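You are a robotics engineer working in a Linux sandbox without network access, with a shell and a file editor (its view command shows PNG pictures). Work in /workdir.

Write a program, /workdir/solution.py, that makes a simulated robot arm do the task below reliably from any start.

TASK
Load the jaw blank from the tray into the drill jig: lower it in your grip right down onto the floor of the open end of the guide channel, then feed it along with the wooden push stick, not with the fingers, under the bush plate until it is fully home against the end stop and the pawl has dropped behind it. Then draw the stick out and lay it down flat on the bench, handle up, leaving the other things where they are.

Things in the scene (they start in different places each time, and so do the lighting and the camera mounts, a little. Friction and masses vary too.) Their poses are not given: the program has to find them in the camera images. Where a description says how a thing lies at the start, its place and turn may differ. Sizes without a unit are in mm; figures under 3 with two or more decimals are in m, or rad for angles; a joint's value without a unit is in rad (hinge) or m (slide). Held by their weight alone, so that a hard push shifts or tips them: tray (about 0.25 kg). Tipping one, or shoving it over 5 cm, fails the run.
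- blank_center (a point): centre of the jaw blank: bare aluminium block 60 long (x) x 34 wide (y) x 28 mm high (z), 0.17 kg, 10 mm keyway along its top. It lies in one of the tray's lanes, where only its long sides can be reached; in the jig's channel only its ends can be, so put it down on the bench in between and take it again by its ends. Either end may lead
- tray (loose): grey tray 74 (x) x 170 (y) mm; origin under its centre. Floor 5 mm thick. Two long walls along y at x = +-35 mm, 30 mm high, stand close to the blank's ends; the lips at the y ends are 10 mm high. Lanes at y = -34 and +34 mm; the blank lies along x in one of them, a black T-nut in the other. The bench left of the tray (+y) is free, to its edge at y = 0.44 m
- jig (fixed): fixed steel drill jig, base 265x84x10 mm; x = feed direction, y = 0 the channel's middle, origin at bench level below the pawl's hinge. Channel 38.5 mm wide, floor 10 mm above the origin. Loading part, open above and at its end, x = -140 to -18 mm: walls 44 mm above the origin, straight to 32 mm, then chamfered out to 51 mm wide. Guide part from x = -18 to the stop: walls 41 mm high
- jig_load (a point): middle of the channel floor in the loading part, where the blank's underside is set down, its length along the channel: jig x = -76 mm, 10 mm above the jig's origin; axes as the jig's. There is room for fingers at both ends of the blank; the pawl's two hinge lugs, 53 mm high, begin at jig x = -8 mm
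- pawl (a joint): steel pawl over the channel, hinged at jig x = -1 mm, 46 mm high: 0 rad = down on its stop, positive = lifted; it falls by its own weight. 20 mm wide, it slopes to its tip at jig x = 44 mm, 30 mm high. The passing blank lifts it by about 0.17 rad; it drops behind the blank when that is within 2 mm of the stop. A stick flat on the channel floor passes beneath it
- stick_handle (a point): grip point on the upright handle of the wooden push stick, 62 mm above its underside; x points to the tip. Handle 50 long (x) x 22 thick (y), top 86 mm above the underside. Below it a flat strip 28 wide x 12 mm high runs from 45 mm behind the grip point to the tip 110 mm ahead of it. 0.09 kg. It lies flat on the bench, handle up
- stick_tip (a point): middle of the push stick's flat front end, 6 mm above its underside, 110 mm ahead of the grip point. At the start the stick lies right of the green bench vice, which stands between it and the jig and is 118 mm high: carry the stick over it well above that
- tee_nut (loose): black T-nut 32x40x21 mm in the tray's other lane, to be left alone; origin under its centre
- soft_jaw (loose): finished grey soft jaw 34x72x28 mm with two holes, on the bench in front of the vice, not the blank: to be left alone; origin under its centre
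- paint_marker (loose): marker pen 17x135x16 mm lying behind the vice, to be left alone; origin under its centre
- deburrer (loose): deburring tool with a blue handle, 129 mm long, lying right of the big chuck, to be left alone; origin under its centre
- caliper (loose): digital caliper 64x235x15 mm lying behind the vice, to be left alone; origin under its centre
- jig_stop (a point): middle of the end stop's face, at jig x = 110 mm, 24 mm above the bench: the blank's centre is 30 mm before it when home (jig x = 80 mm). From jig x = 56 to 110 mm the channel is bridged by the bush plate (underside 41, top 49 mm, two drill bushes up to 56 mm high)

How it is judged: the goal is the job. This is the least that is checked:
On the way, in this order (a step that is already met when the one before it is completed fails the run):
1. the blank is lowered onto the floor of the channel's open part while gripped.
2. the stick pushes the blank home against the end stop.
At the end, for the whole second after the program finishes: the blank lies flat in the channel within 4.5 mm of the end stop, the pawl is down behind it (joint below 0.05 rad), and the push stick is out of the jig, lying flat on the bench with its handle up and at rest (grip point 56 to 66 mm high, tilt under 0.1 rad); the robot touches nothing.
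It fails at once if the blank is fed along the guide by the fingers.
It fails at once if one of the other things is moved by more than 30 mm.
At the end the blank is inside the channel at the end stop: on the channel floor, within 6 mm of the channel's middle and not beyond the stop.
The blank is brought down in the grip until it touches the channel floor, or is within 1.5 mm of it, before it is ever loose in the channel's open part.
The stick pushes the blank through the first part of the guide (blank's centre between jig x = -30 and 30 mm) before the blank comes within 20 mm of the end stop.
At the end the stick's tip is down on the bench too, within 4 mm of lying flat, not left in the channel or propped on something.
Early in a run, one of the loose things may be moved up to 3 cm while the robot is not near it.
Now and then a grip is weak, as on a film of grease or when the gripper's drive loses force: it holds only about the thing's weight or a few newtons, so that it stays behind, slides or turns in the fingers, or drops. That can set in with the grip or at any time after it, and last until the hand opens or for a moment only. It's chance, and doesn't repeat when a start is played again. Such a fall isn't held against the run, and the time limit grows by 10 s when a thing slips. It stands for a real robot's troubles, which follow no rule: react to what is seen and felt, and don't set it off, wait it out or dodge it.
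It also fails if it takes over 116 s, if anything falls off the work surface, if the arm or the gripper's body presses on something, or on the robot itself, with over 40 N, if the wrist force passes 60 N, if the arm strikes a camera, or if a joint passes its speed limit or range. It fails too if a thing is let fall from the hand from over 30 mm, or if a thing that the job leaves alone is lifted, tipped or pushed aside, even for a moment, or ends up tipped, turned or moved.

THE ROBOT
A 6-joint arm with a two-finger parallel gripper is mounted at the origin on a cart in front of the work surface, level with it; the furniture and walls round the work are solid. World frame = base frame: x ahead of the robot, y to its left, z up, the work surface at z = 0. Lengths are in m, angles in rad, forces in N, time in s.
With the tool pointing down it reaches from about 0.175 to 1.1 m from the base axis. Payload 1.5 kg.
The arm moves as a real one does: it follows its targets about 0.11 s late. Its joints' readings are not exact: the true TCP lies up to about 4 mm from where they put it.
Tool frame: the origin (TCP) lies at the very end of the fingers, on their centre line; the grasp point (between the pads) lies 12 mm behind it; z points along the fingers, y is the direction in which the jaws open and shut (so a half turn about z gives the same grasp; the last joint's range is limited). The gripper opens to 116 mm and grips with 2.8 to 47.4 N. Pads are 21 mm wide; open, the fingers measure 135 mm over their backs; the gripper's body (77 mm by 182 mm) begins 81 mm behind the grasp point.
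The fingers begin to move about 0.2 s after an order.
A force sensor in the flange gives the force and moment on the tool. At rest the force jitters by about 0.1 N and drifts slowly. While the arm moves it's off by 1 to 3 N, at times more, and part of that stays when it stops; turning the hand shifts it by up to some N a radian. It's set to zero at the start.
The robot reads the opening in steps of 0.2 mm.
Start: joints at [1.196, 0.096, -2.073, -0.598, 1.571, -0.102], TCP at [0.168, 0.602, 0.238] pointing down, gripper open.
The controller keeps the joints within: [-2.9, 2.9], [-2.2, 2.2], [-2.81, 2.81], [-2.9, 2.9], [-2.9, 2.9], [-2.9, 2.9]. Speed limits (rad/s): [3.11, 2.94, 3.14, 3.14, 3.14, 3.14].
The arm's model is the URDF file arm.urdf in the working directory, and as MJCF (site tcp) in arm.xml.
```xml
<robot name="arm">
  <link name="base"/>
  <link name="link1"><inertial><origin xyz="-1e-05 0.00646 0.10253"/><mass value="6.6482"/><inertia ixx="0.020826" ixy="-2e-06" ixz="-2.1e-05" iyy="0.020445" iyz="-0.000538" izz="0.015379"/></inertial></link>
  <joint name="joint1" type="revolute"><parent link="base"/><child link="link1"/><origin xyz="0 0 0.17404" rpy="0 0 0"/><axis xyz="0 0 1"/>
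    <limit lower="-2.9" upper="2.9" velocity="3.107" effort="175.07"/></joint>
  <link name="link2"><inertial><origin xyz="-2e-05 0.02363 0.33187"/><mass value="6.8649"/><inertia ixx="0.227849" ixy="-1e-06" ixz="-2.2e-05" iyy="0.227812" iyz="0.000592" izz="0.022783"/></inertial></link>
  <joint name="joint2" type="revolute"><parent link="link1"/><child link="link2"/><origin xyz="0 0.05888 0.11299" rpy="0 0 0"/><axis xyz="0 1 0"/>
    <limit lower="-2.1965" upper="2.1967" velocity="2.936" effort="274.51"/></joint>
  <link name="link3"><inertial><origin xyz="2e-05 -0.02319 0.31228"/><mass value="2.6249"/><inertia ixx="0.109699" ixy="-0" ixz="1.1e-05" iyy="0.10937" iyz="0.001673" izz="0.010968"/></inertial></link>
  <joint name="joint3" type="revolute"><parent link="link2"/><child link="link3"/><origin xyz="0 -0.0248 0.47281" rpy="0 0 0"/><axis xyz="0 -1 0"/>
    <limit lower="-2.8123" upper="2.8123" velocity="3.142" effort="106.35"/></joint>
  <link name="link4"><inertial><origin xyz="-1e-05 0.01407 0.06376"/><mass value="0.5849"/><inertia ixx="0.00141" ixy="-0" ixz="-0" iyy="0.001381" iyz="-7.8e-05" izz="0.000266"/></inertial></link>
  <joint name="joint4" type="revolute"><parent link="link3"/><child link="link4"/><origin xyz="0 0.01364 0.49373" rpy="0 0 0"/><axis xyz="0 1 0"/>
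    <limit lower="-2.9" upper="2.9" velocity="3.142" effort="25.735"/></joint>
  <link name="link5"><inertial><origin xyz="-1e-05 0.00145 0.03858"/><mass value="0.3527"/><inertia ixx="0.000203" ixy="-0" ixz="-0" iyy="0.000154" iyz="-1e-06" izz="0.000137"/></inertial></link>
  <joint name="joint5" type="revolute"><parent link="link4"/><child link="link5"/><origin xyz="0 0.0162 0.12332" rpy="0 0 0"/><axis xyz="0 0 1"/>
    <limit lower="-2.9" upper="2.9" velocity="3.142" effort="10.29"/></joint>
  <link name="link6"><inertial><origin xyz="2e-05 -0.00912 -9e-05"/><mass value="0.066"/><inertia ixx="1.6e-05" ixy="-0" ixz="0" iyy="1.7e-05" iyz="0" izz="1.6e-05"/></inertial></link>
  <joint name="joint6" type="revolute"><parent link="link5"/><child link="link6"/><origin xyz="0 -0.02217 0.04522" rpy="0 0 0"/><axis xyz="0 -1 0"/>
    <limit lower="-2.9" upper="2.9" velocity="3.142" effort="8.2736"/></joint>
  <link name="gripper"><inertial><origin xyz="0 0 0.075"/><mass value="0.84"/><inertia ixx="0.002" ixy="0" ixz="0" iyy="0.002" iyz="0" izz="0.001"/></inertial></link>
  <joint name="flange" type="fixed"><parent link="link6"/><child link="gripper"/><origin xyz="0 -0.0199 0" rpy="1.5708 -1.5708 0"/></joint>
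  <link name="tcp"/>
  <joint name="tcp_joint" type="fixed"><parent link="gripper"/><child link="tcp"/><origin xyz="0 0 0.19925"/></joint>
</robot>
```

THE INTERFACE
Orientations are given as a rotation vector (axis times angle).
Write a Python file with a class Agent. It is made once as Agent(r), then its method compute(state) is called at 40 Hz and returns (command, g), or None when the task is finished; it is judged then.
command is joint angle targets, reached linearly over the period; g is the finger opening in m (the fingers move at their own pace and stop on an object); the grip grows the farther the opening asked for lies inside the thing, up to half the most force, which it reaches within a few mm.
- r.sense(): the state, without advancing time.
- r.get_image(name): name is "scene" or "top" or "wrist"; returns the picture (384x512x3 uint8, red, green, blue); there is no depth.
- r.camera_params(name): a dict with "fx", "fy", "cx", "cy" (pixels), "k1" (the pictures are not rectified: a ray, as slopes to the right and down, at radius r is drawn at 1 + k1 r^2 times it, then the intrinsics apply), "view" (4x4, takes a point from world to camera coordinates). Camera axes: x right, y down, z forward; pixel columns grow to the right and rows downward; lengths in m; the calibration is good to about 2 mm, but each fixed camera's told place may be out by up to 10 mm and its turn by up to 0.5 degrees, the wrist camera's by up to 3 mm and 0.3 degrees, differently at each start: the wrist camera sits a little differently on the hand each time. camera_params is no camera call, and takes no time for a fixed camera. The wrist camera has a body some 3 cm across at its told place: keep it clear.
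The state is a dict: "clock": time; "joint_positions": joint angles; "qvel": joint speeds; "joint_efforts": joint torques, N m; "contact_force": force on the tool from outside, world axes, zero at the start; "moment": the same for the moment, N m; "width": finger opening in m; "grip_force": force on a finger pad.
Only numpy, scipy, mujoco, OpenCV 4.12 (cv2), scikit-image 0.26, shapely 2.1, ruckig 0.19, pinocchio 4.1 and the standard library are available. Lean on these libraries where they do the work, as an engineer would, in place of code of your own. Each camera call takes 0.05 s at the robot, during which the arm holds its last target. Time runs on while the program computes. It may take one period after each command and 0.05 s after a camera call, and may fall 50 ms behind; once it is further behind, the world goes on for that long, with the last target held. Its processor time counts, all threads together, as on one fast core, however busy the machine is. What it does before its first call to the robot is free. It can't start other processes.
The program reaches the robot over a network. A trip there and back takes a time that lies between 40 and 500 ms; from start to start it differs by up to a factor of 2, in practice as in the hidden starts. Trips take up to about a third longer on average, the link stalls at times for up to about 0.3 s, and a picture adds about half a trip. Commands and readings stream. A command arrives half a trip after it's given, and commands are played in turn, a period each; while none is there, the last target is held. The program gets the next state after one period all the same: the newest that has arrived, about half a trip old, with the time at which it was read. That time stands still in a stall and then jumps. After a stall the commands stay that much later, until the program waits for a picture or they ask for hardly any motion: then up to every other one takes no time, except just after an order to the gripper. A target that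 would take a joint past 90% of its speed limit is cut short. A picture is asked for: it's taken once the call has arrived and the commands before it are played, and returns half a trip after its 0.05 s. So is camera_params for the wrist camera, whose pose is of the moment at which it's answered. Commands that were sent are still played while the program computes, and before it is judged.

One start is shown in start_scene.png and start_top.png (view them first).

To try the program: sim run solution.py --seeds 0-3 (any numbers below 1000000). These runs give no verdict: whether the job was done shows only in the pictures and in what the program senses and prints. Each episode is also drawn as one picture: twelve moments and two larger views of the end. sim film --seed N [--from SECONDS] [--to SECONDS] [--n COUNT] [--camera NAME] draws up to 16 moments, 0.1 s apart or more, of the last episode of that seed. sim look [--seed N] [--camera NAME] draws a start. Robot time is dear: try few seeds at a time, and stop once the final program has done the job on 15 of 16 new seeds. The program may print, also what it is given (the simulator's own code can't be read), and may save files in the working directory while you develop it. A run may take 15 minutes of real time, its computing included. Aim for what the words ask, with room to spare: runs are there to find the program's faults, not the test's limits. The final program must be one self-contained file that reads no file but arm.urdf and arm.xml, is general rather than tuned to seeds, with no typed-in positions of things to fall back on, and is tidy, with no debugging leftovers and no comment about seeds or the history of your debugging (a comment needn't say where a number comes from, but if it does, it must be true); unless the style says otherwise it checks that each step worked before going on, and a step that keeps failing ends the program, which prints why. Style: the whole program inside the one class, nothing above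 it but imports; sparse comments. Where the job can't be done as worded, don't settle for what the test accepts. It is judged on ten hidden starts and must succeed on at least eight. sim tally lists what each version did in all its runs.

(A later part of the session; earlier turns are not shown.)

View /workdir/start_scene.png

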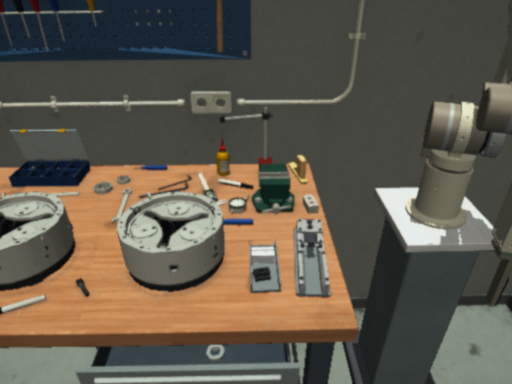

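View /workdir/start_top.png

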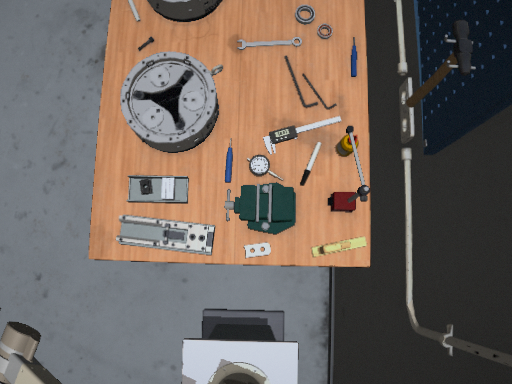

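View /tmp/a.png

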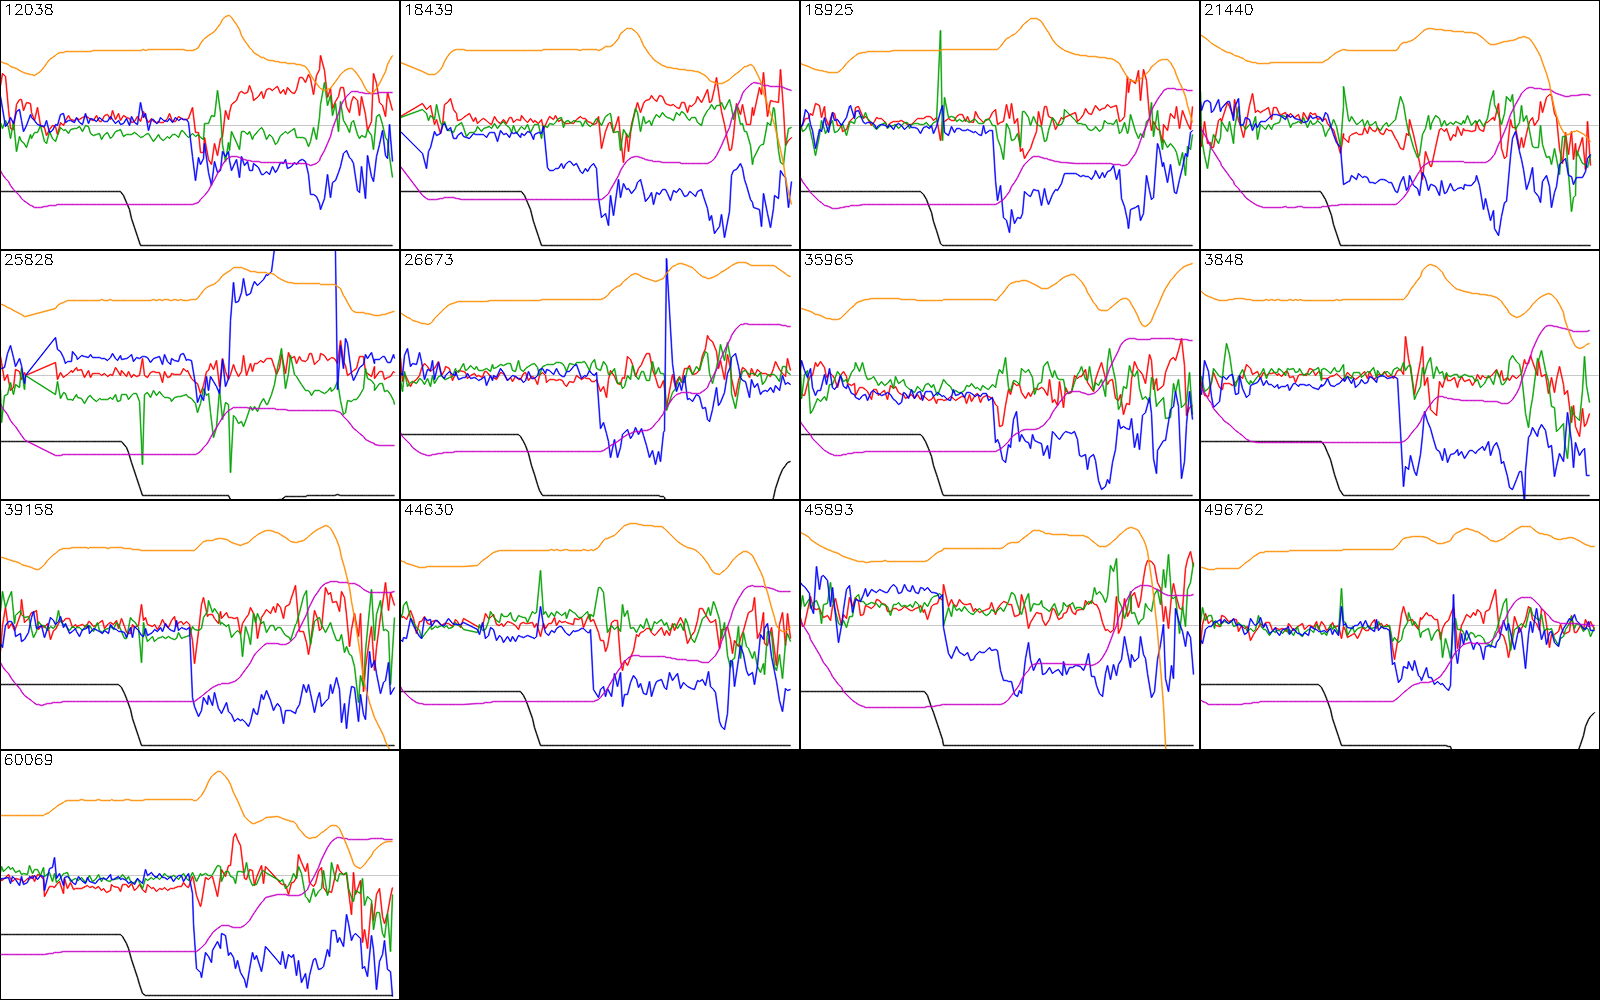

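```bash
cd /workdir && cp solution.py dev/v15.py && python - <<'E'
import sys;sys.path.insert(0,'dev')
import ed
ed.between("            hinge = self.at(self.jig, -.001, 0, .046)\n","                return\n        raise self.Fault(\"the pawl does",
"            if home and self.pawl_is_down(shot, np.sign(y)):\n")
ed.between("    PAWL = np.array(","    class Fault","")
ed.rep("    def match_screws(self","""    def pawl_is_down(self, shot, side):
        \"\"\"Tries the pawl's angles for the one at which its dark flank, seen from this side, ends most sharply.\"\"\"
        lifts = np.arange(-.06, .29, .02)
        flank = np.array([(x, side * y, -.0025 - .316 * x) for y in (.0092, .0108) for x in np.linspace(.025, .044, 12)])
        points = [self.place(self.at(self.jig, -.001, 0, .046) - (0, 0, 0, 0, lift, 0), flank) for lift in lifts]
        pixels = self.project(shot, np.concatenate(points))
        light = map_coordinates(shot.light, pixels.T[::-1], order=1).reshape(len(lifts), 2, -1)
        contrast = np.median(light[:, 1] - light[:, 0], axis=1)
        return contrast.max() > .15 and lifts[contrast.argmax()] < self.PAWL_RIDING * .7

    def match_screws(self""")
ed.rep("    HOME_REAR_X = .050\n","    HOME_REAR_X = .050\n    PAWL_RIDING = .17  # its angle on top of the blank\n")
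ed.save()
E
cat > dev/lift.py <<'E'

_B=Agent
class Agent(_B):
    V=.015
    def pick_blank(self, by_ends):
        floor = self.blank[2]
        grip = self.at(self.blank, z=self.BLANK_GRIP_Z, turn=np.pi / 2 * by_ends)
        grip = self.aligned(grip, self.jig[3] + np.pi / 2)
        yield from self.grasp("blank", grip, 2 * self.BLANK[0 if by_ends else 1], .030, .05)
        self.grip_z = self.tcp[2] - floor
        off=self.relative(self.tray, self.tcp)[0]
        print('off',off,self.relative(self.tray, grip)[0])
        t0=self.state['clock'];self.log=[]
        lifted = self.at(grip, z=.030)
        yield from self.creep(lifted,self.V,8)
        for r in self.log[::3]: print('%.2f z %.1f x %.1f cmd %.1f F %s'%(r[0]-t0,r[1][2]*1e3,self.relative(self.tray,r[1])[0]*1e3,self.relative(self.tray,r[2])[0]*1e3,r[3].round(1)))
        self.held=None
        raise SystemError
    def compute(self,st):
        try: o=super().compute(st)
        except SystemError: return None
        if hasattr(self,'log'): self.log.append((st['clock'],self.tcp,self.pose,np.array(st['contact_force'])))
        return o
E
cat solution.py dev/lift.py > dev/logged.py; sim run dev/logged.py --seeds 107; sim tally | tail -2
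```

```text
seed 107: ran (19.07 s, 0.29 s of it while the program computed)
  peaks (forces smoothed over 0.04 s; joint_speed as a share of its limit): {'wrist_N': 1.7, 'joint_speed': 0.51}
  printed:
    off -0.0012687954696077234 -0.0015217816784172172
    0.00 z 13.7 x -1.3 cmd -1.5 F [-2.5  0.6  0.1]
    0.07 z 13.7 x -1.3 cmd -1.5 F [-2.6  0.5 -0.2]
    0.15 z 13.6 x -1.3 cmd -1.5 F [-2.4  0.3 -0.1]
    0.22 z 13.7 x -1.3 cmd -1.5 F [-2.5  0.4 -0. ]
    0.30 z 13.7 x -1.3 cmd -1.5 F [-2.3  0.5 -0.1]
    0.38 z 13.8 x -1.3 cmd -1.5 F [-2.8  0.5 -2. ]
    0.45 z 15.1 x -2.0 cmd -1.5 F [-2.7  1.1 -1.4]
    0.52 z 16.8 x -2.4 cmd -1.5 F [-2.5  0.9 -1.8]
    0.60 z 18.3 x -2.4 cmd -1.5 F [-2.6  0.7 -1.6]
    0.67 z 19.6 x -2.4 cmd -1.5 F [-3.   0.1 -1.7]
    0.75 z 20.9 x -2.4 cmd -1.5 F [-3.2  0.  -2. ]
    0.82 z 22.0 x -2.4 cmd -1.5 F [-3.   0.4 -2.2]
    0.90 z 23.2 x -2.5 cmd -1.5 F [-3.1 -0.2 -2.2]
    0.97 z 24.2 x -2.6 cmd -1.5 F [-3.   0.1 -2.1]
    1.05 z 25.2 x -2.6 cmd -1.5 F [-3.9  0.3 -1.6]
    1.12 z 26.3 x -2.6 cmd -1.5 F [-3.6  0.4 -1.7]
    1.20 z 27.5 x -2.7 cmd -1.5 F [-2.6  0.8 -1.9]
    1.27 z 28.7 x -2.8 cmd -1.5 F [-2.9  0.8 -1.9]
    1.35 z 29.9 x -2.8 cmd -1.5 F [-3.6  0.3 -1.7]
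    1.42 z 30.9 x -2.9 cmd -1.5 F [-3.1  0.7 -1.8]
    1.50 z 32.2 x -3.0 cmd -1.5 F [-3.   0.3 -1.9]
    1.57 z 33.2 x -3.0 cmd -1.5 F [-2.5  0.2 -1.9]
    1.65 z 34.5 x -3.1 cmd -1.5 F [-2.2  0.7 -1.5]
    1.72 z 35.4 x -2.7 cmd -1.5 F [-2.1  0.5 -1.5]
    1.80 z 36.2 x -2.2 cmd -1.5 F [-2.3  0.5 -1.1]
    1.87 z 37.1 x -2.0 cmd -1.5 F [-2.3  0.5 -1.5]
    1.95 z 38.2 x -1.8 cmd -1.5 F [-2.4  0.7 -2.1]
    2.01 z 39.1 x -1.8 cmd -1.5 F [-2.5  0.3 -2. ]
    2.09 z 40.3 x -1.7 cmd -1.5 F [-2.2  0.4 -1.4]
    2.17 z 41.4 x -1.7 cmd -1.5 F [-2.5 -0.  -1.9]
seed 107 drawn, picture: /workdir/pics/film_33_107.png
1 run
version 18, dev/logged.py: 1 runs, on seeds 107; peak wrist force 2 N, highest fall 0 mm, largest shift of a thing to be left alone 2 mm
The program as it stands hasn't run.
```

```bash
cd /workdir && python - <<'E'
s=open('dev/lift.py').read()
s=s.replace("""        lifted = self.at(grip, z=.030)
        yield from self.creep(lifted,self.V,8)
""","""        grip = grip + self.at(self.tray, -np.clip(self.relative(self.tray, grip)[0], -.003, .003)) - self.tray
        yield from self.creep(self.at(grip, z=.003),self.V,8)
        yield from self.creep(self.at(grip, z=.030),self.V,8)
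""").replace("V=.015","V=.02").replace("""        floor = self.blank[2]
""","""        floor = self.blank[2]
        print('tray',self.tray,'refit',self.relative(self.tray,self.fit_outline(self.last, -self.last.wood, self.tray_bodies, self.tray)[0]))
""").replace("    def compute(","""    def develop(self,*a):
        self.last=super().develop(*a); cv2.imwrite('/workdir/data/last.png',a[1][...,::-1]); return self.last
    def compute(""")
open('dev/lift.py','w').write(s)
E
cat solution.py dev/lift.py > dev/logged.py; sim run dev/logged.py --seeds 107; sim tally | tail -2; python -c "
import cv2;cv2.imwrite('/tmp/a.png',cv2.resize(cv2.imread('data/last.png'),None,fx=2.5,fy=2.5,interpolation=cv2.INTER_CUBIC))"
```

View /tmp/a.png

```text
seed 107: ran (19.06 s, 0.4 s of it while the program computed)
  peaks (forces smoothed over 0.04 s; joint_speed as a share of its limit): {'wrist_N': 1.81, 'joint_speed': 0.51}
  printed:
    tray [0.54253362 0.17167705 0.         3.06633138 0.         0.        ] refit [0.00075453 0.00107594 0.         0.00016109 0.         0.        ]
    off -0.0011467677238252672 -0.0014218940519117112
    0.00 z 13.6 x -1.1 cmd -1.4 F [-2.4  0.7 -0. ]
    0.09 z 13.6 x -1.1 cmd -0.8 F [-2.5  0.5 -0.1]
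    0.16 z 13.6 x -1.1 cmd -0.2 F [-2.6  0.7 -0.1]
    0.24 z 13.6 x -1.1 cmd 0.0 F [-2.5  0.6 -0.2]
    0.31 z 13.6 x -1.1 cmd 0.0 F [-2.7  0.6  0.1]
    0.39 z 14.0 x -1.3 cmd 0.0 F [-1.6  1.  -1.6]
    0.46 z 15.7 x -2.1 cmd 0.0 F [-2.5  0.5 -2.2]
    0.54 z 18.2 x -3.3 cmd 0.0 F [-2.8  0.5 -1.1]
    0.62 z 18.9 x -3.4 cmd 0.0 F [-2.8  0.1 -1.5]
    0.69 z 18.8 x -3.1 cmd 0.0 F [-2.9  0.1 -1.9]
    0.77 z 18.7 x -2.9 cmd 0.0 F [-2.2  0.4 -1.9]
    0.84 z 18.5 x -2.6 cmd 0.0 F [-2.4 -0.3 -1.9]
    0.92 z 19.1 x -2.1 cmd 0.0 F [-2.5  0.1 -1.4]
    0.98 z 20.2 x -1.4 cmd 0.0 F [-2.9  0.4 -1. ]
    1.07 z 21.8 x -0.8 cmd 0.0 F [-2.4  0.3 -1.9]
    1.13 z 23.2 x -0.6 cmd 0.0 F [-1.7  0.3 -1.4]
    1.21 z 24.6 x -0.4 cmd 0.0 F [-2.3  0.5 -1.7]
    1.29 z 26.2 x -0.3 cmd 0.0 F [-2.6  0.2 -1.7]
    1.37 z 27.6 x -0.2 cmd 0.0 F [-2.8  0.5 -2.2]
    1.43 z 28.9 x -0.1 cmd 0.0 F [-2.1 -0.  -1.9]
    1.50 z 30.2 x -0.1 cmd 0.0 F [-1.5  0.  -2. ]
    1.57 z 31.6 x -0.0 cmd 0.0 F [-2.3  0.2 -1.8]
    1.66 z 33.3 x -0.0 cmd 0.0 F [-2.2  0.4 -1.2]
    1.74 z 34.9 x -0.0 cmd 0.0 F [-2.  -0.2 -1.3]
    1.80 z 36.1 x -0.0 cmd 0.0 F [-2.7  0.4 -1.7]
    1.89 z 37.9 x -0.0 cmd 0.0 F [-2.4  0.3 -1.8]
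    1.97 z 39.4 x 0.0 cmd 0.0 F [-2.2  0.9 -2.3]
    2.03 z 40.8 x 0.0 cmd 0.0 F [-2.3 -0.  -1.5]
    2.12 z 42.4 x 0.0 cmd 0.0 F [-2.1  0.4 -1.8]
seed 107 drawn, picture: /workdir/pics/film_34_107.png
1 run
version 19, dev/logged.py: 1 runs, on seeds 107; peak wrist force 2 N, highest fall 0 mm, largest shift of a thing to be left alone 2 mm
The program as it stands hasn't run.
```

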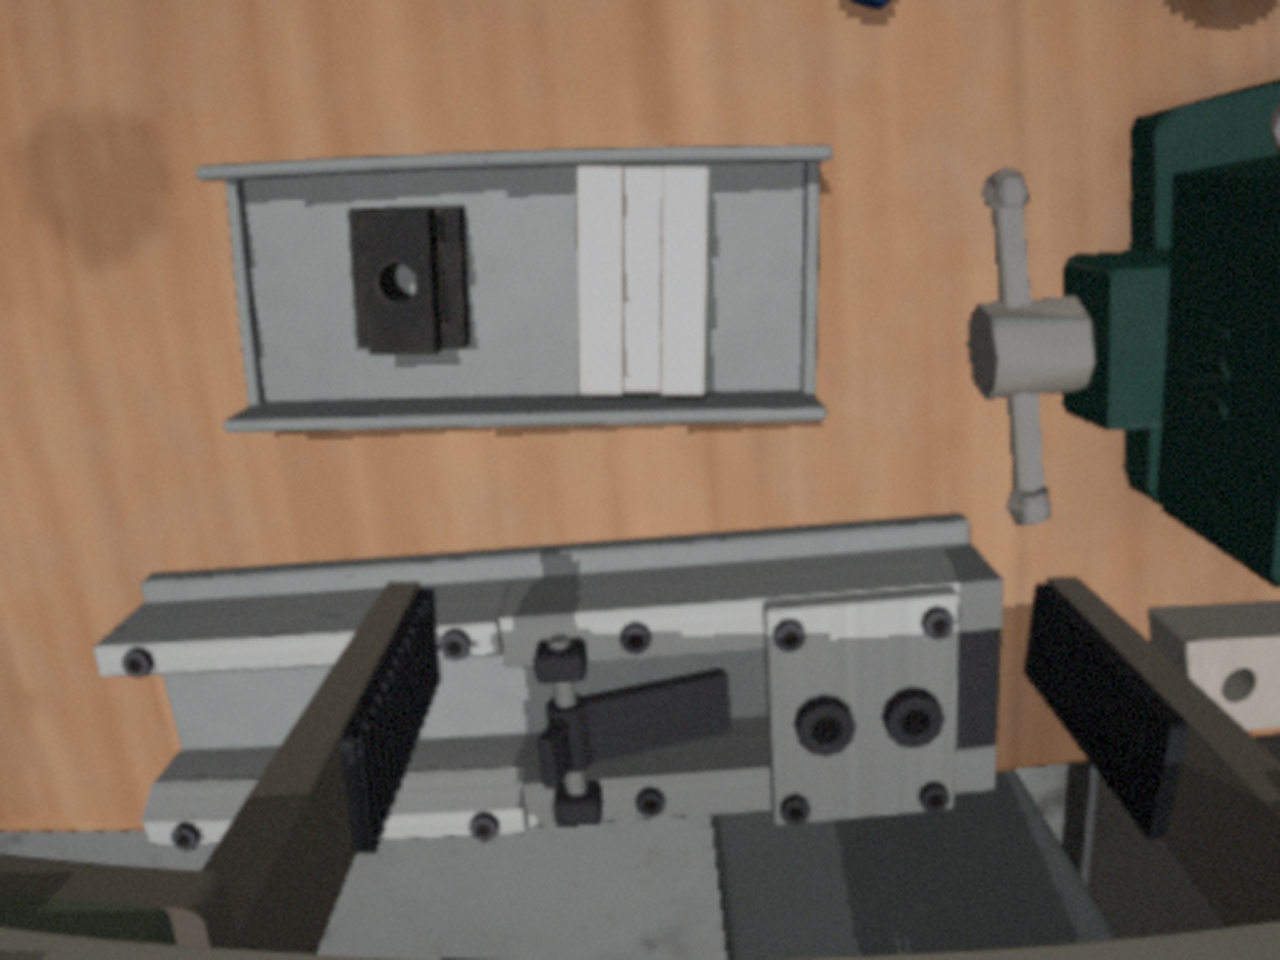

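```bash
cd /workdir && python - <<'E'
s=open('dev/lift.py').read()
s=s.replace("yield from self.creep(self.at(grip, z=.003),self.V,8)","""inw=np.r_[-.002*grip[:2]/np.hypot(*grip[:2]),.001,0,0,0]
        yield from self.move(grip+inw)""")
s=s.replace("        floor = self.blank[2]\n","        floor = self.blank[2]\n        self.tray=self.fit_outline(self.last, -self.last.wood, self.tray_bodies, self.tray)[0]\n")
open('dev/lift.py','w').write(s)
E
cat solution.py dev/lift.py > dev/logged.py; sim run dev/logged.py --seeds 107; sim tally | tail -2
```

```text
seed 107: ran (19.06 s, 0.42 s of it while the program computed)
  peaks (forces smoothed over 0.04 s; joint_speed as a share of its limit): {'wrist_N': 1.63, 'joint_speed': 0.51}
  printed:
    tray [0.54169926 0.1706733  0.         3.06658203 0.         0.        ] refit [ 4.58745464e-09 -2.54403351e-08  0.00000000e+00  6.90179149e-08
      0.00000000e+00  0.00000000e+00]
    off -0.0018111699319302119 -0.0020988279081117877
    0.00 z 13.6 x -1.8 cmd -2.1 F [-2.4  0.6  0.1]
    0.08 z 13.6 x -1.8 cmd -1.4 F [-2.7  0.8  0.2]
    0.15 z 13.6 x -1.8 cmd 0.3 F [-2.5  0.5  0. ]
    0.23 z 13.6 x -1.8 cmd 1.7 F [-2.4  0.7 -0. ]
    0.30 z 13.6 x -1.8 cmd 1.9 F [-2.5  0.6  0. ]
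    0.38 z 13.6 x -1.8 cmd 1.8 F [-2.3  0.7 -0. ]
    0.45 z 14.3 x -2.1 cmd 1.7 F [-2.4  0.4 -1.6]
    0.53 z 15.9 x -2.7 cmd 1.6 F [-3.   0.2 -1.3]
    0.60 z 16.8 x -2.2 cmd 1.5 F [-2.4 -0.  -1.6]
    0.68 z 16.9 x -1.0 cmd 1.4 F [-2.7  0.2 -1.8]
    0.75 z 17.9 x -0.6 cmd 1.3 F [-2.2  0.1 -2. ]
    0.82 z 19.5 x -0.8 cmd 1.2 F [-1.9 -0.6 -1.3]
    0.89 z 20.4 x -0.3 cmd 1.2 F [-2.9  0.3 -1.4]
    0.98 z 21.7 x 0.3 cmd 1.1 F [-3.1  0.8 -1.6]
    1.04 z 22.9 x 0.5 cmd 1.0 F [-2.   0.6 -1.5]
    1.12 z 24.4 x 0.7 cmd 0.9 F [-1.5  0.7 -1.6]
    1.18 z 25.4 x 0.8 cmd 0.8 F [-2.4  0.4 -1.9]
    1.27 z 27.0 x 0.8 cmd 0.7 F [-2.4  0.9 -1.7]
    1.35 z 28.5 x 0.8 cmd 0.6 F [-2.1  0.6 -2. ]
    1.43 z 30.0 x 0.8 cmd 0.5 F [-1.7  0.1 -2.1]
    1.50 z 31.4 x 0.8 cmd 0.4 F [-1.9  0.2 -1.7]
    1.57 z 32.8 x 0.8 cmd 0.3 F [-2.1  0.9 -1.9]
    1.64 z 34.1 x 0.8 cmd 0.2 F [-2.   0.7 -0.9]
    1.73 z 35.7 x 0.8 cmd 0.1 F [-2.   0.4 -1.7]
    1.80 z 37.1 x 0.9 cmd -0.0 F [-2.4  0.5 -1.8]
    1.86 z 38.2 x 0.9 cmd -0.0 F [-2.4  0.2 -1.9]
    1.94 z 39.8 x 0.9 cmd -0.0 F [-2.3  0.3 -1.2]
    2.03 z 41.4 x 0.9 cmd -0.0 F [-2.4 -0.  -1.7]
seed 107 drawn, picture: /workdir/pics/film_35_107.png
1 run
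version 20, dev/logged.py: 1 runs, on seeds 107; peak wrist force 2 N, highest fall 0 mm, largest shift of a thing to be left alone 0 mm
The program as it stands hasn't run.
```

```bash
cd /workdir && python - <<'E'
import sys;sys.path.insert(0,'dev')
import ed
ed.between("        pose, _ = self.search(shot, [(-shot.wood, self.rim(-.037, .037, -.085, .085, .006, .010))],","        self.spot_blank(shot, .05)",
"""        if not self.spot_tray(shot):
            raise self.Fault("the tray does not show")
        self.blank = self.tray
""")
ed.rep("    def spot_blank(self","""    def spot_tray(self, shot):
        pose, _ = self.search(shot, [(-shot.wood, self.rim(-.037, .037, -.085, .085, .006, .010))],
                              .02, self.tray, (.06, .06), .002, .3, .03)
        pose, share = self.fit_outline(shot, -shot.wood, self.tray_bodies, pose)
        if share > .5:
            self.tray = pose
        return share > .5

    def spot_blank(self""")
ed.rep("""            self.refit_jig(shot)
            self.spot_blank(shot, .08)""","""            self.refit_jig(shot)
            if self.support(self.blank) == self.TRAY_FLOOR:
                self.spot_tray(shot)
            self.spot_blank(shot, .08)""")
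ed.between("        lifted = self.at(grip, z=.012)\n","    def rest_blank",
"""        if floor == self.TRAY_FLOOR and not by_ends:
            off_centre = np.clip(self.relative(self.tray, grip)[0], -.003, .003)
            grip = grip + self.at(self.tray, -off_centre) - self.tray
            # Joint friction swings the hand outwards, at a wall, as it starts to rise: lead it inwards.
            yield from self.move(grip + np.r_[-.002 * grip[:2] / np.hypot(*grip[:2]), .001, 0, 0, 0])
            snagged = yield from self.creep(self.at(grip, z=.021), .02, 6)
        else:
            snagged = yield from self.creep(self.at(grip, z=.012), .04, 8)
        if snagged or self.state["grip_force"] < self.FIRM:
            yield from self.set_down(grip)
            raise self.Fault("the blank snagged" if snagged else "the grip on the blank went weak")

""")
ed.rep("""        flank = np.array([(x, side * y, -.0025 - .316 * x) for y in (.0092, .0108) for x in np.linspace(.025, .044, 12)])
""","""        xs = np.linspace(.025, .044, 12)  # from the hinge
        flank = np.array([(x, side * y, -.0025 - .316 * x) for y in (.0092, .0108) for x in xs])
""")
ed.save()
E
awk 'length>120{print FILENAME": "FNR": "length}' solution.py
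cat > dev/t_pawl3.py <<'E'
from off import *
import glob
for f in sorted(glob.glob('data/run_*.pkl')):
    D=pickle.load(open(f,'rb'))
    a=A(R(D['lens'],D['L'][0][0]));out=[]
    for s in D['S'][3:]:
        a.jig=s['jig'].copy();a.mount=s['mount']
        cam=(s['hand']@a.mount)[:3,3]
        rel=a.relative(a.jig,np.r_[cam,0,0,0])[:3]
        shot=a.develop('wrist',s['im'],s['hand'])
        if abs(rel[0]-.05)<.01 and abs(abs(rel[1])-.07)<.01:
            a.refit_jig(shot);out.append(('pawl down',bool(a.pawl_is_down(shot,np.sign(rel[1])))))
        if 'blank' in s and s['t']<25:
            a.tray=s['tray'].copy()
            if a.support(s['blank'])==a.TRAY_FLOOR:
                t=time.time();ok=a.spot_tray(shot);out.append(('tray t%.0f'%s['t'],bool(ok),(a.relative(s['tray'],a.tray)[[0,1,3]]*1e3).round(1).tolist(),round(time.time()-t,2)))
    print(f[9:-4],*out)
E
python dev/t_pawl3.py; sed -n '/def pick_blank/,/def insert_blank/p' solution.py
```

```text
12038 ('pawl down', True)
18439 ('pawl down', True)
18925 ('pawl down', True)
21440 ('tray t11', True, [0.5, 1.0, 1.2], 0.03) ('pawl down', True)
25828 ('tray t19', True, [0.4, 0.3, 0.2], 0.02)
26673 ('tray t18', True, [0.6, 0.4, 2.8], 0.03) ('pawl down', True)
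35965 ('pawl down', True)
3848 ('pawl down', True)
39158 ('pawl down', True)
44630 ('pawl down', True)
45893 ('tray t11', True, [0.4, -0.1, 2.3], 0.03) ('pawl down', False) ('pawl down', False)
496762 ('tray t17', True, [-0.8, 0.4, -0.4], 0.02) ('pawl down', True)
60069 ('pawl down', True)
    def pick_blank(self, by_ends):
        speed = .05 if self.blank_fit >= self.FLAT_FIT else .01
        if not self.room_for_fingers(by_ends):
            raise self.Fault("there is no room for the fingers round the blank")
        floor = self.blank[2]
        grip = self.at(self.blank, z=self.BLANK_GRIP_Z, turn=np.pi / 2 * by_ends)
        grip = self.aligned(grip, self.jig[3] + np.pi / 2)
        grips = [grip + (0, 0, .01 * abs(lean), 0, lean, 0) for lean in ((0,) if by_ends else (0, -.2, -.4))]
        grip = grips[self.first_with_room(grips)]
        yield from self.grasp("blank", grip, 2 * self.BLANK[0 if by_ends else 1], .030, speed)
        self.grip_z = self.tcp[2] - floor
        if floor == self.TRAY_FLOOR and not by_ends:
            off_centre = np.clip(self.relative(self.tray, grip)[0], -.003, .003)
            grip = grip + self.at(self.tray, -off_centre) - self.tray
            # Joint friction swings the hand outwards, at a wall, as it starts to rise: lead it inwards.
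            yield from self.move(grip + np.r_[-.002 * grip[:2] / np.hypot(*grip[:2]), .001, 0, 0, 0])
            snagged = yield from self.creep(self.at(grip, z=.021), .02, 6)
        else:
            snagged = yield from self.creep(self.at(grip, z=.012), .04, 8)
        if snagged or self.state["grip_force"] < self.FIRM:
            yield from self.set_down(grip)
            raise self.Fault("the blank snagged" if snagged else "the grip on the blank went weak")

    def rest_blank(self):
        yaw = self.nearest(self.tray[3], self.pose[3], np.pi / 2)
        spot = self.free_spot(.015, [yaw], .050, self.at(self.jig, self.LOAD_X, .13))
        spot[4] = self.pose[4]
        height = max(self.OVER_TRAY + self.grip_z, self.pose[2])
        yield from self.carry(self.at(spot, z=height), height)
        yield from self.set_down(self.at(spot, z=self.grip_z))

    def insert_blank(self):
```

```bash
cd /workdir && sed -i 's/self.creep(self.at(grip, z=.021), .02, 6)/self.creep(self.at(grip, z=.021), .02, 8)/' solution.py && md5sum solution.py && sim run solution.py --seeds 210-213; sim tally | tail -1
```

```text
e343cb78d74472bc2fc058e797e3bdea  solution.py
seed 210: ran (79.3 s, 0.6 s of it while the program computed)
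  peaks (forces smoothed over 0.04 s; joint_speed as a share of its limit): {'wrist_N': 11.28, 'joint_speed': 0.6}
  printed:
    Done: the blank is home, the pawl is down and the stick lies on the bench
seed 211: ran (79.41 s, 0.42 s of it while the program computed)
  peaks (forces smoothed over 0.04 s; joint_speed as a share of its limit): {'wrist_N': 12.79, 'joint_speed': 0.61}
  printed:
    Done: the blank is home, the pawl is down and the stick lies on the bench
seed 212: ran (79.58 s, 0.58 s of it while the program computed)
  peaks (forces smoothed over 0.04 s; joint_speed as a share of its limit): {'wrist_N': 11.66, 'joint_speed': 0.62}
  printed:
    Done: the blank is home, the pawl is down and the stick lies on the bench
seed 213: ran (82.53 s, 0.59 s of it while the program computed)
  peaks (forces smoothed over 0.04 s; joint_speed as a share of its limit): {'wrist_N': 11.43, 'joint_speed': 0.61}
  printed:
    Done: the blank is home, the pawl is down and the stick lies on the bench
seed 210 drawn, picture: /workdir/pics/film_39_210.png
seed 211 drawn, picture: /workdir/pics/film_39_211.png
seed 212 drawn, picture: /workdir/pics/film_39_212.png
seed 213 drawn, picture: /workdir/pics/film_39_213.png
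4 run
version 21, solution.py as it stands: 4 runs, on seeds 210-213; peak wrist force 13 N, highest fall 0 mm, largest shift of a thing to be left alone 0 mm
```

```bash
cd /workdir && sim run solution.py --seeds 214-217; sim tally | tail -1
```

View /workdir/pics/film_39_213.png

```text
seed 214: ran (82.67 s, 0.54 s of it while the program computed)
  peaks (forces smoothed over 0.04 s; joint_speed as a share of its limit): {'wrist_N': 12.83, 'joint_speed': 0.56}
  printed:
    Done: the blank is home, the pawl is down and the stick lies on the bench
seed 215: ran (83.88 s, 0.55 s of it while the program computed)
  peaks (forces smoothed over 0.04 s; joint_speed as a share of its limit): {'wrist_N': 13.21, 'joint_speed': 0.68}
  printed:
    Done: the blank is home, the pawl is down and the stick lies on the bench
seed 216: ran (83.21 s, 0.51 s of it while the program computed)
  peaks (forces smoothed over 0.04 s; joint_speed as a share of its limit): {'wrist_N': 10.55, 'joint_speed': 0.6}
  printed:
    Done: the blank is home, the pawl is down and the stick lies on the bench
seed 217: ran (82.95 s, 0.48 s of it while the program computed)
  peaks (forces smoothed over 0.04 s; joint_speed as a share of its limit): {'wrist_N': 10.84, 'joint_speed': 0.64}
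  printed:
    Done: the blank is home, the pawl is down and the stick lies on the bench
seed 214 drawn, picture: /workdir/pics/film_43_214.png
seed 215 drawn, picture: /workdir/pics/film_43_215.png
seed 216 drawn, picture: /workdir/pics/film_43_216.png
seed 217 drawn, picture: /workdir/pics/film_43_217.png
4 run
version 21, solution.py as it stands: 8 runs, on seeds 210-217; peak wrist force 13 N, highest fall 0 mm, largest shift of a thing to be left alone 0 mm
```

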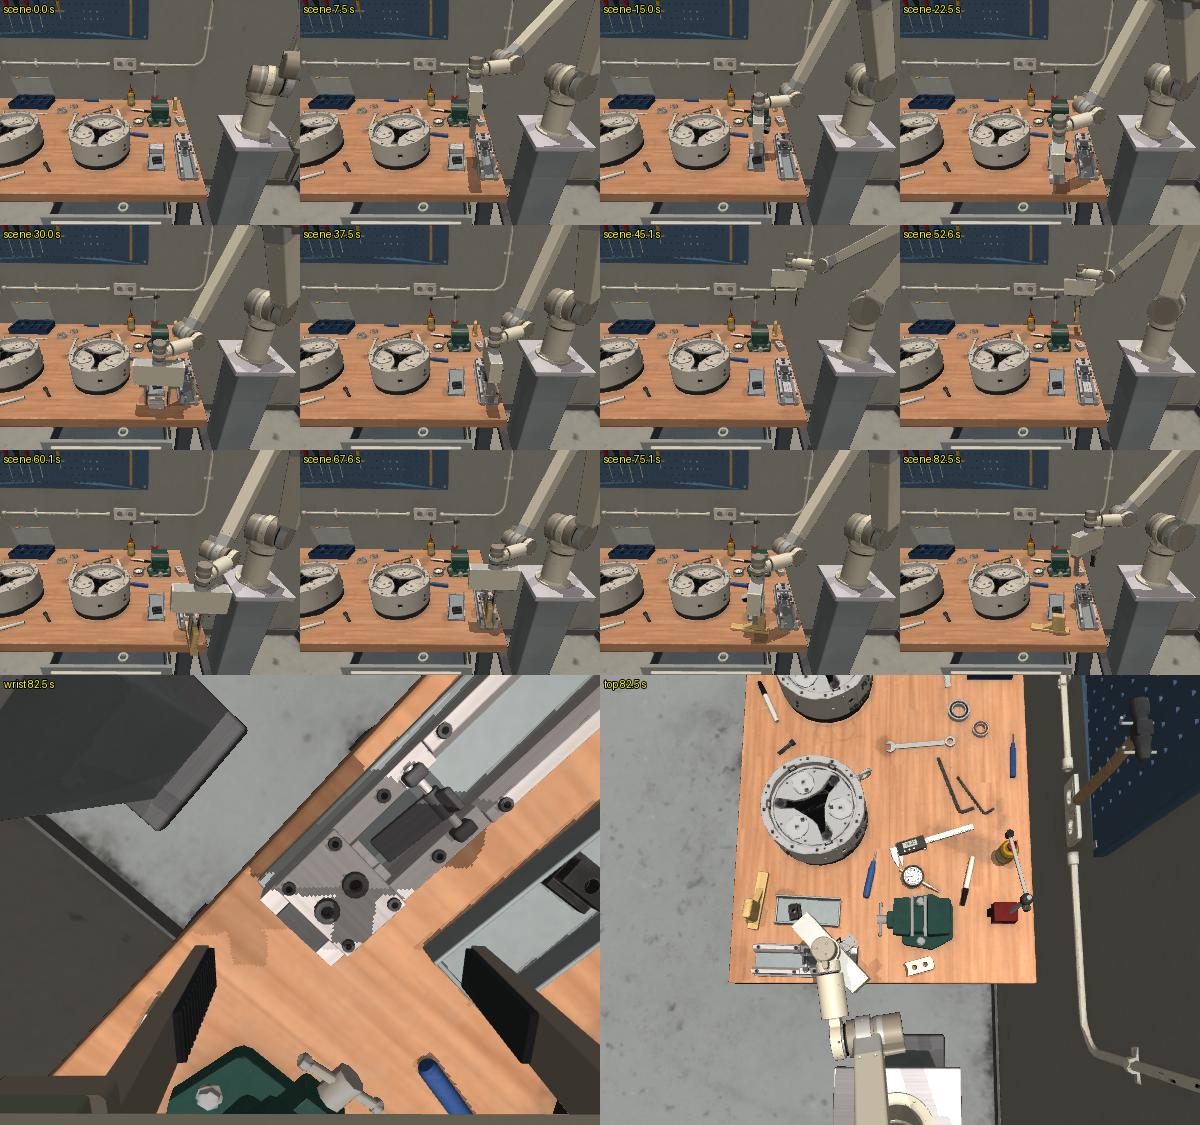

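```bash
cd /workdir && sim run solution.py --seeds 218-221; sim tally | tail -1
```

```text
seed 218: ran (85.52 s, 0.54 s of it while the program computed)
  peaks (forces smoothed over 0.04 s; joint_speed as a share of its limit): {'wrist_N': 18.35, 'joint_speed': 0.62}
  printed:
    Done: the blank is home, the pawl is down and the stick lies on the bench
seed 219: ran (90.92 s, 0.55 s of it while the program computed)
  peaks (forces smoothed over 0.04 s; joint_speed as a share of its limit): {'wrist_N': 13.1, 'joint_speed': 0.71}
  printed:
    At 64 s, failed to feed the blank and lay the stick down: the end stop was not felt
    Done: the blank is home, the pawl is down and the stick lies on the bench
seed 220: ran (80.68 s, 0.59 s of it while the program computed)
  peaks (forces smoothed over 0.04 s; joint_speed as a share of its limit): {'wrist_N': 11.31, 'joint_speed': 0.68}
  printed:
    Done: the blank is home, the pawl is down and the stick lies on the bench
seed 221: ran (84.09 s, 0.48 s of it while the program computed)
  peaks (forces smoothed over 0.04 s; joint_speed as a share of its limit): {'wrist_N': 12.78, 'joint_speed': 0.64}
  printed:
    Done: the blank is home, the pawl is down and the stick lies on the bench
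seed 218 drawn, picture: /workdir/pics/film_47_218.png
seed 219 drawn, picture: /workdir/pics/film_47_219.png
seed 220 drawn, picture: /workdir/pics/film_47_220.png
seed 221 drawn, picture: /workdir/pics/film_47_221.png
4 run
version 21, solution.py as it stands: 12 runs, on seeds 210-221; peak wrist force 18 N, highest fall 0 mm, largest shift of a thing to be left alone 0 mm
```

```bash
cd /workdir && sim film --seed 219 --from 56 --to 78 --n 12 --camera wrist
```

```text
picture: /workdir/pics/part_3_219.png
```

View /workdir/pics/part_3_219.png

View /workdir/pics/film_47_219.png

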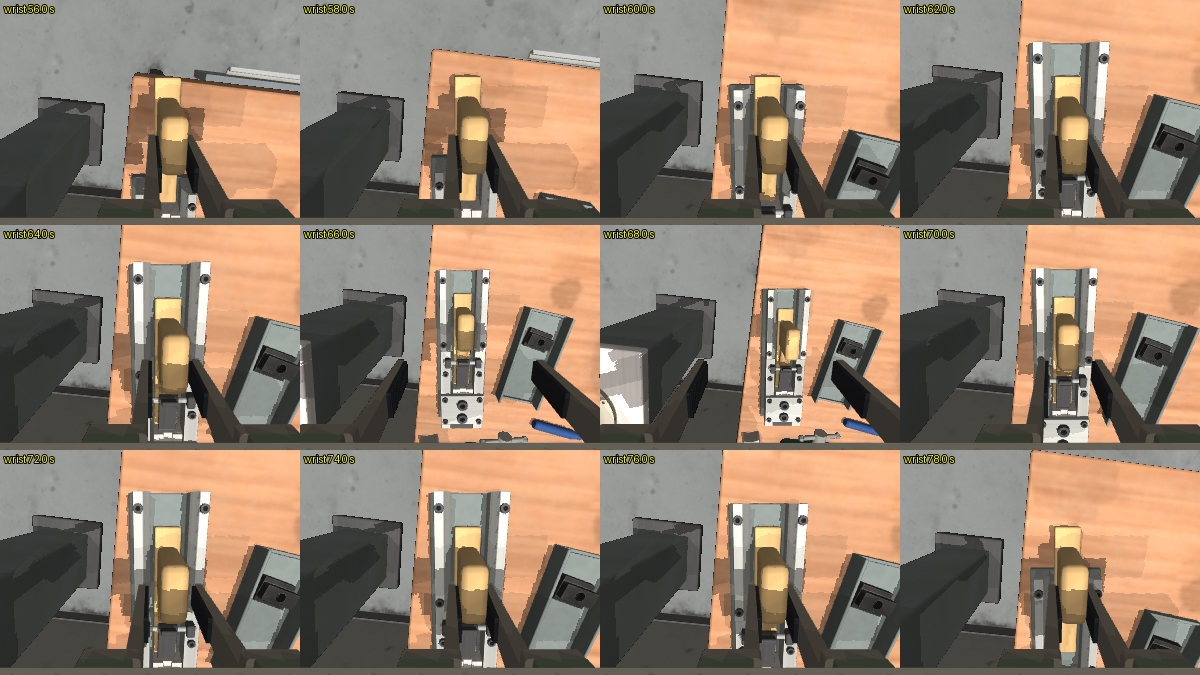

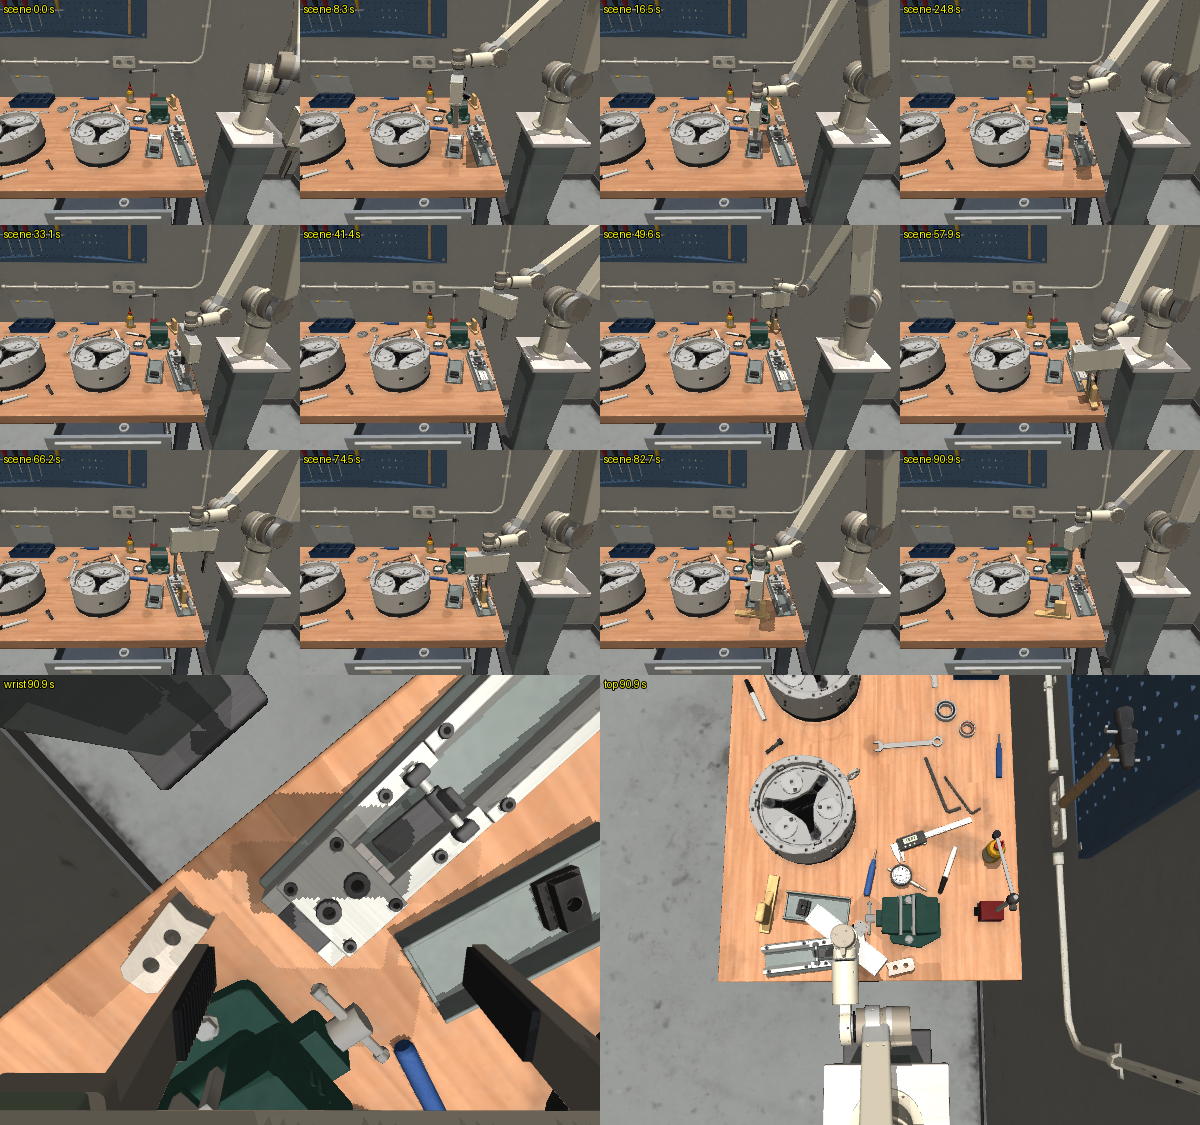

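```bash
cd /workdir && sim run solution.py --seeds 222-225; sim tally | tail -8; md5sum solution.py
```

```text
seed 222: ran (79.88 s, 0.6 s of it while the program computed)
  peaks (forces smoothed over 0.04 s; joint_speed as a share of its limit): {'wrist_N': 10.46, 'joint_speed': 0.61}
  printed:
    Done: the blank is home, the pawl is down and the stick lies on the bench
seed 223: ran (79.65 s, 0.6 s of it while the program computed)
  peaks (forces smoothed over 0.04 s; joint_speed as a share of its limit): {'wrist_N': 9.46, 'joint_speed': 0.65}
  printed:
    Done: the blank is home, the pawl is down and the stick lies on the bench
seed 224: ran (83.77 s, 0.49 s of it while the program computed)
  peaks (forces smoothed over 0.04 s; joint_speed as a share of its limit): {'wrist_N': 13.38, 'joint_speed': 0.64}
  printed:
    Done: the blank is home, the pawl is down and the stick lies on the bench
seed 225: ran (97.25 s, 0.65 s of it while the program computed)
  peaks (forces smoothed over 0.04 s; joint_speed as a share of its limit): {'wrist_N': 14.9, 'joint_speed': 0.68}
  printed:
    At 36 s, failed to load the blank: the grip on the blank went weak
    Done: the blank is home, the pawl is down and the stick lies on the bench
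seed 222 drawn, picture: /workdir/pics/film_51_222.png
seed 223 drawn, picture: /workdir/pics/film_51_223.png
seed 224 drawn, picture: /workdir/pics/film_51_224.png
seed 225 drawn, picture: /workdir/pics/film_51_225.png
4 run
version 14, dev/logged.py: 1 runs, on seeds 101; peak wrist force 14 N, highest fall 0 mm, largest shift of a thing to be left alone 0 mm
version 15, solution.py: 4 runs, on seeds 200-203; peak wrist force 19 N, highest fall 0 mm, largest shift of a thing to be left alone 1 mm
version 16, dev/logged.py: 1 runs, on seeds 203; peak wrist force 19 N, highest fall 0 mm, largest shift of a thing to be left alone 0 mm
version 17, dev/idle.py: 1 runs, on seeds 107; peak wrist force 0 N, highest fall 0 mm, largest shift of a thing to be left alone 0 mm
version 18, dev/logged.py: 1 runs, on seeds 107; peak wrist force 2 N, highest fall 0 mm, largest shift of a thing to be left alone 2 mm
version 19, dev/logged.py: 1 runs, on seeds 107; peak wrist force 2 N, highest fall 0 mm, largest shift of a thing to be left alone 2 mm
version 20, dev/logged.py: 1 runs, on seeds 107; peak wrist force 2 N, highest fall 0 mm, largest shift of a thing to be left alone 0 mm
version 21, solution.py as it stands: 16 runs, on seeds 210-225; peak wrist force 18 N, highest fall 0 mm, largest shift of a thing to be left alone 0 mm
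e343cb78d74472bc2fc058e797e3bdea  solution.py
```

```bash
cd /workdir && python - <<'E'
import cv2,glob,numpy as np
I=[]
for s in range(210,226):
    im=cv2.imread(sorted(glob.glob(f'pics/film_*_{s}.png'))[-1])
    w=im[750:970,240:490];t=im[790:1010,700:920]
    c=np.hstack([w,t]).copy();cv2.putText(c,str(s),(3,18),0,.6,(0,0,255),2);I.append(c)
cv2.imwrite('/tmp/a.png',np.vstack([np.hstack(I[i:i+4]) for i in range(0,16,4)]))
E
sed -n 1,14p solution.py; grep -n "#" solution.py; grep -c "print(" solution.py; grep -n "open(\|from_xml" solution.py
```

View /tmp/a.png

```text
from collections import deque
from types import SimpleNamespace

import cv2
import mujoco
import numpy as np
import ruckig
import shapely
from scipy.ndimage import map_coordinates
from scipy.optimize import least_squares
from scipy.spatial.transform import Rotation


class Agent:
24:    FIRM = 12.0  # least grip force, N
26:    FLAT_FIT = .8  # least share of the blank's outline that must match
28:    BLANK = (.030, .017, .028)  # half length, half width, height
32:    # The TCP's x and z on the handle and the hand's lean, best first: upright above the centre of mass.
40:    PAWL_RIDING = .17  # its angle on top of the blank
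44:    # Screw sockets and bush bores in the jig's frame: x, y, z, radius.
89:    # ---- The job ----
188:    # ---- The blank ----
224:            # Joint friction swings the hand outwards, at a wall, as it starts to rise: lead it inwards.
254:            # A chamfer or a wall pushes towards the channel's middle.
261:    # ---- The stick ----
292:            if not (yield from self.stick_sits_true(check_rear=False)):  # the vice may hide it
387:    # ---- Handling ----
433:    # ---- Motion ----
521:            # The lead over the reading is bounded, so a stalled link can't drive the hand on blind.
537:    # ---- Geometry ----
578:    # ---- Vision ----
696:        xs = np.linspace(.025, .044, 12)  # from the hinge
810:        # The gripper's body reaches some 80 mm farther than the fingers and would meet the chuck.
8
56:        self.model = mujoco.MjModel.from_xml_path("arm.xml")
```

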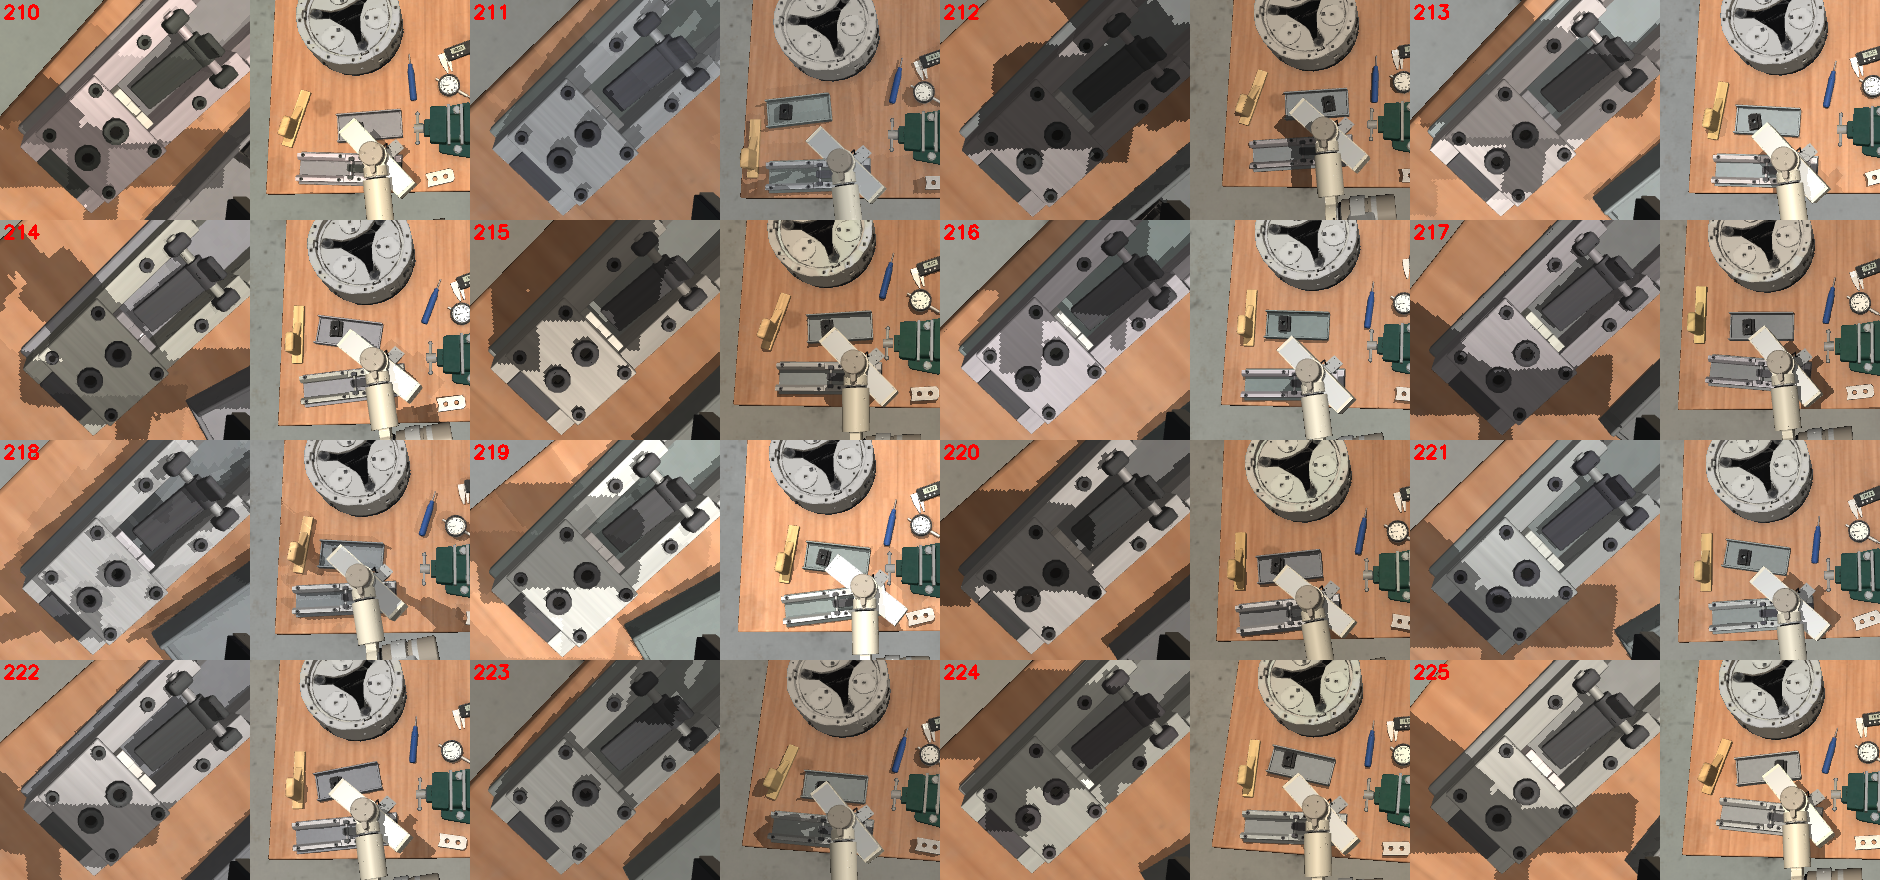

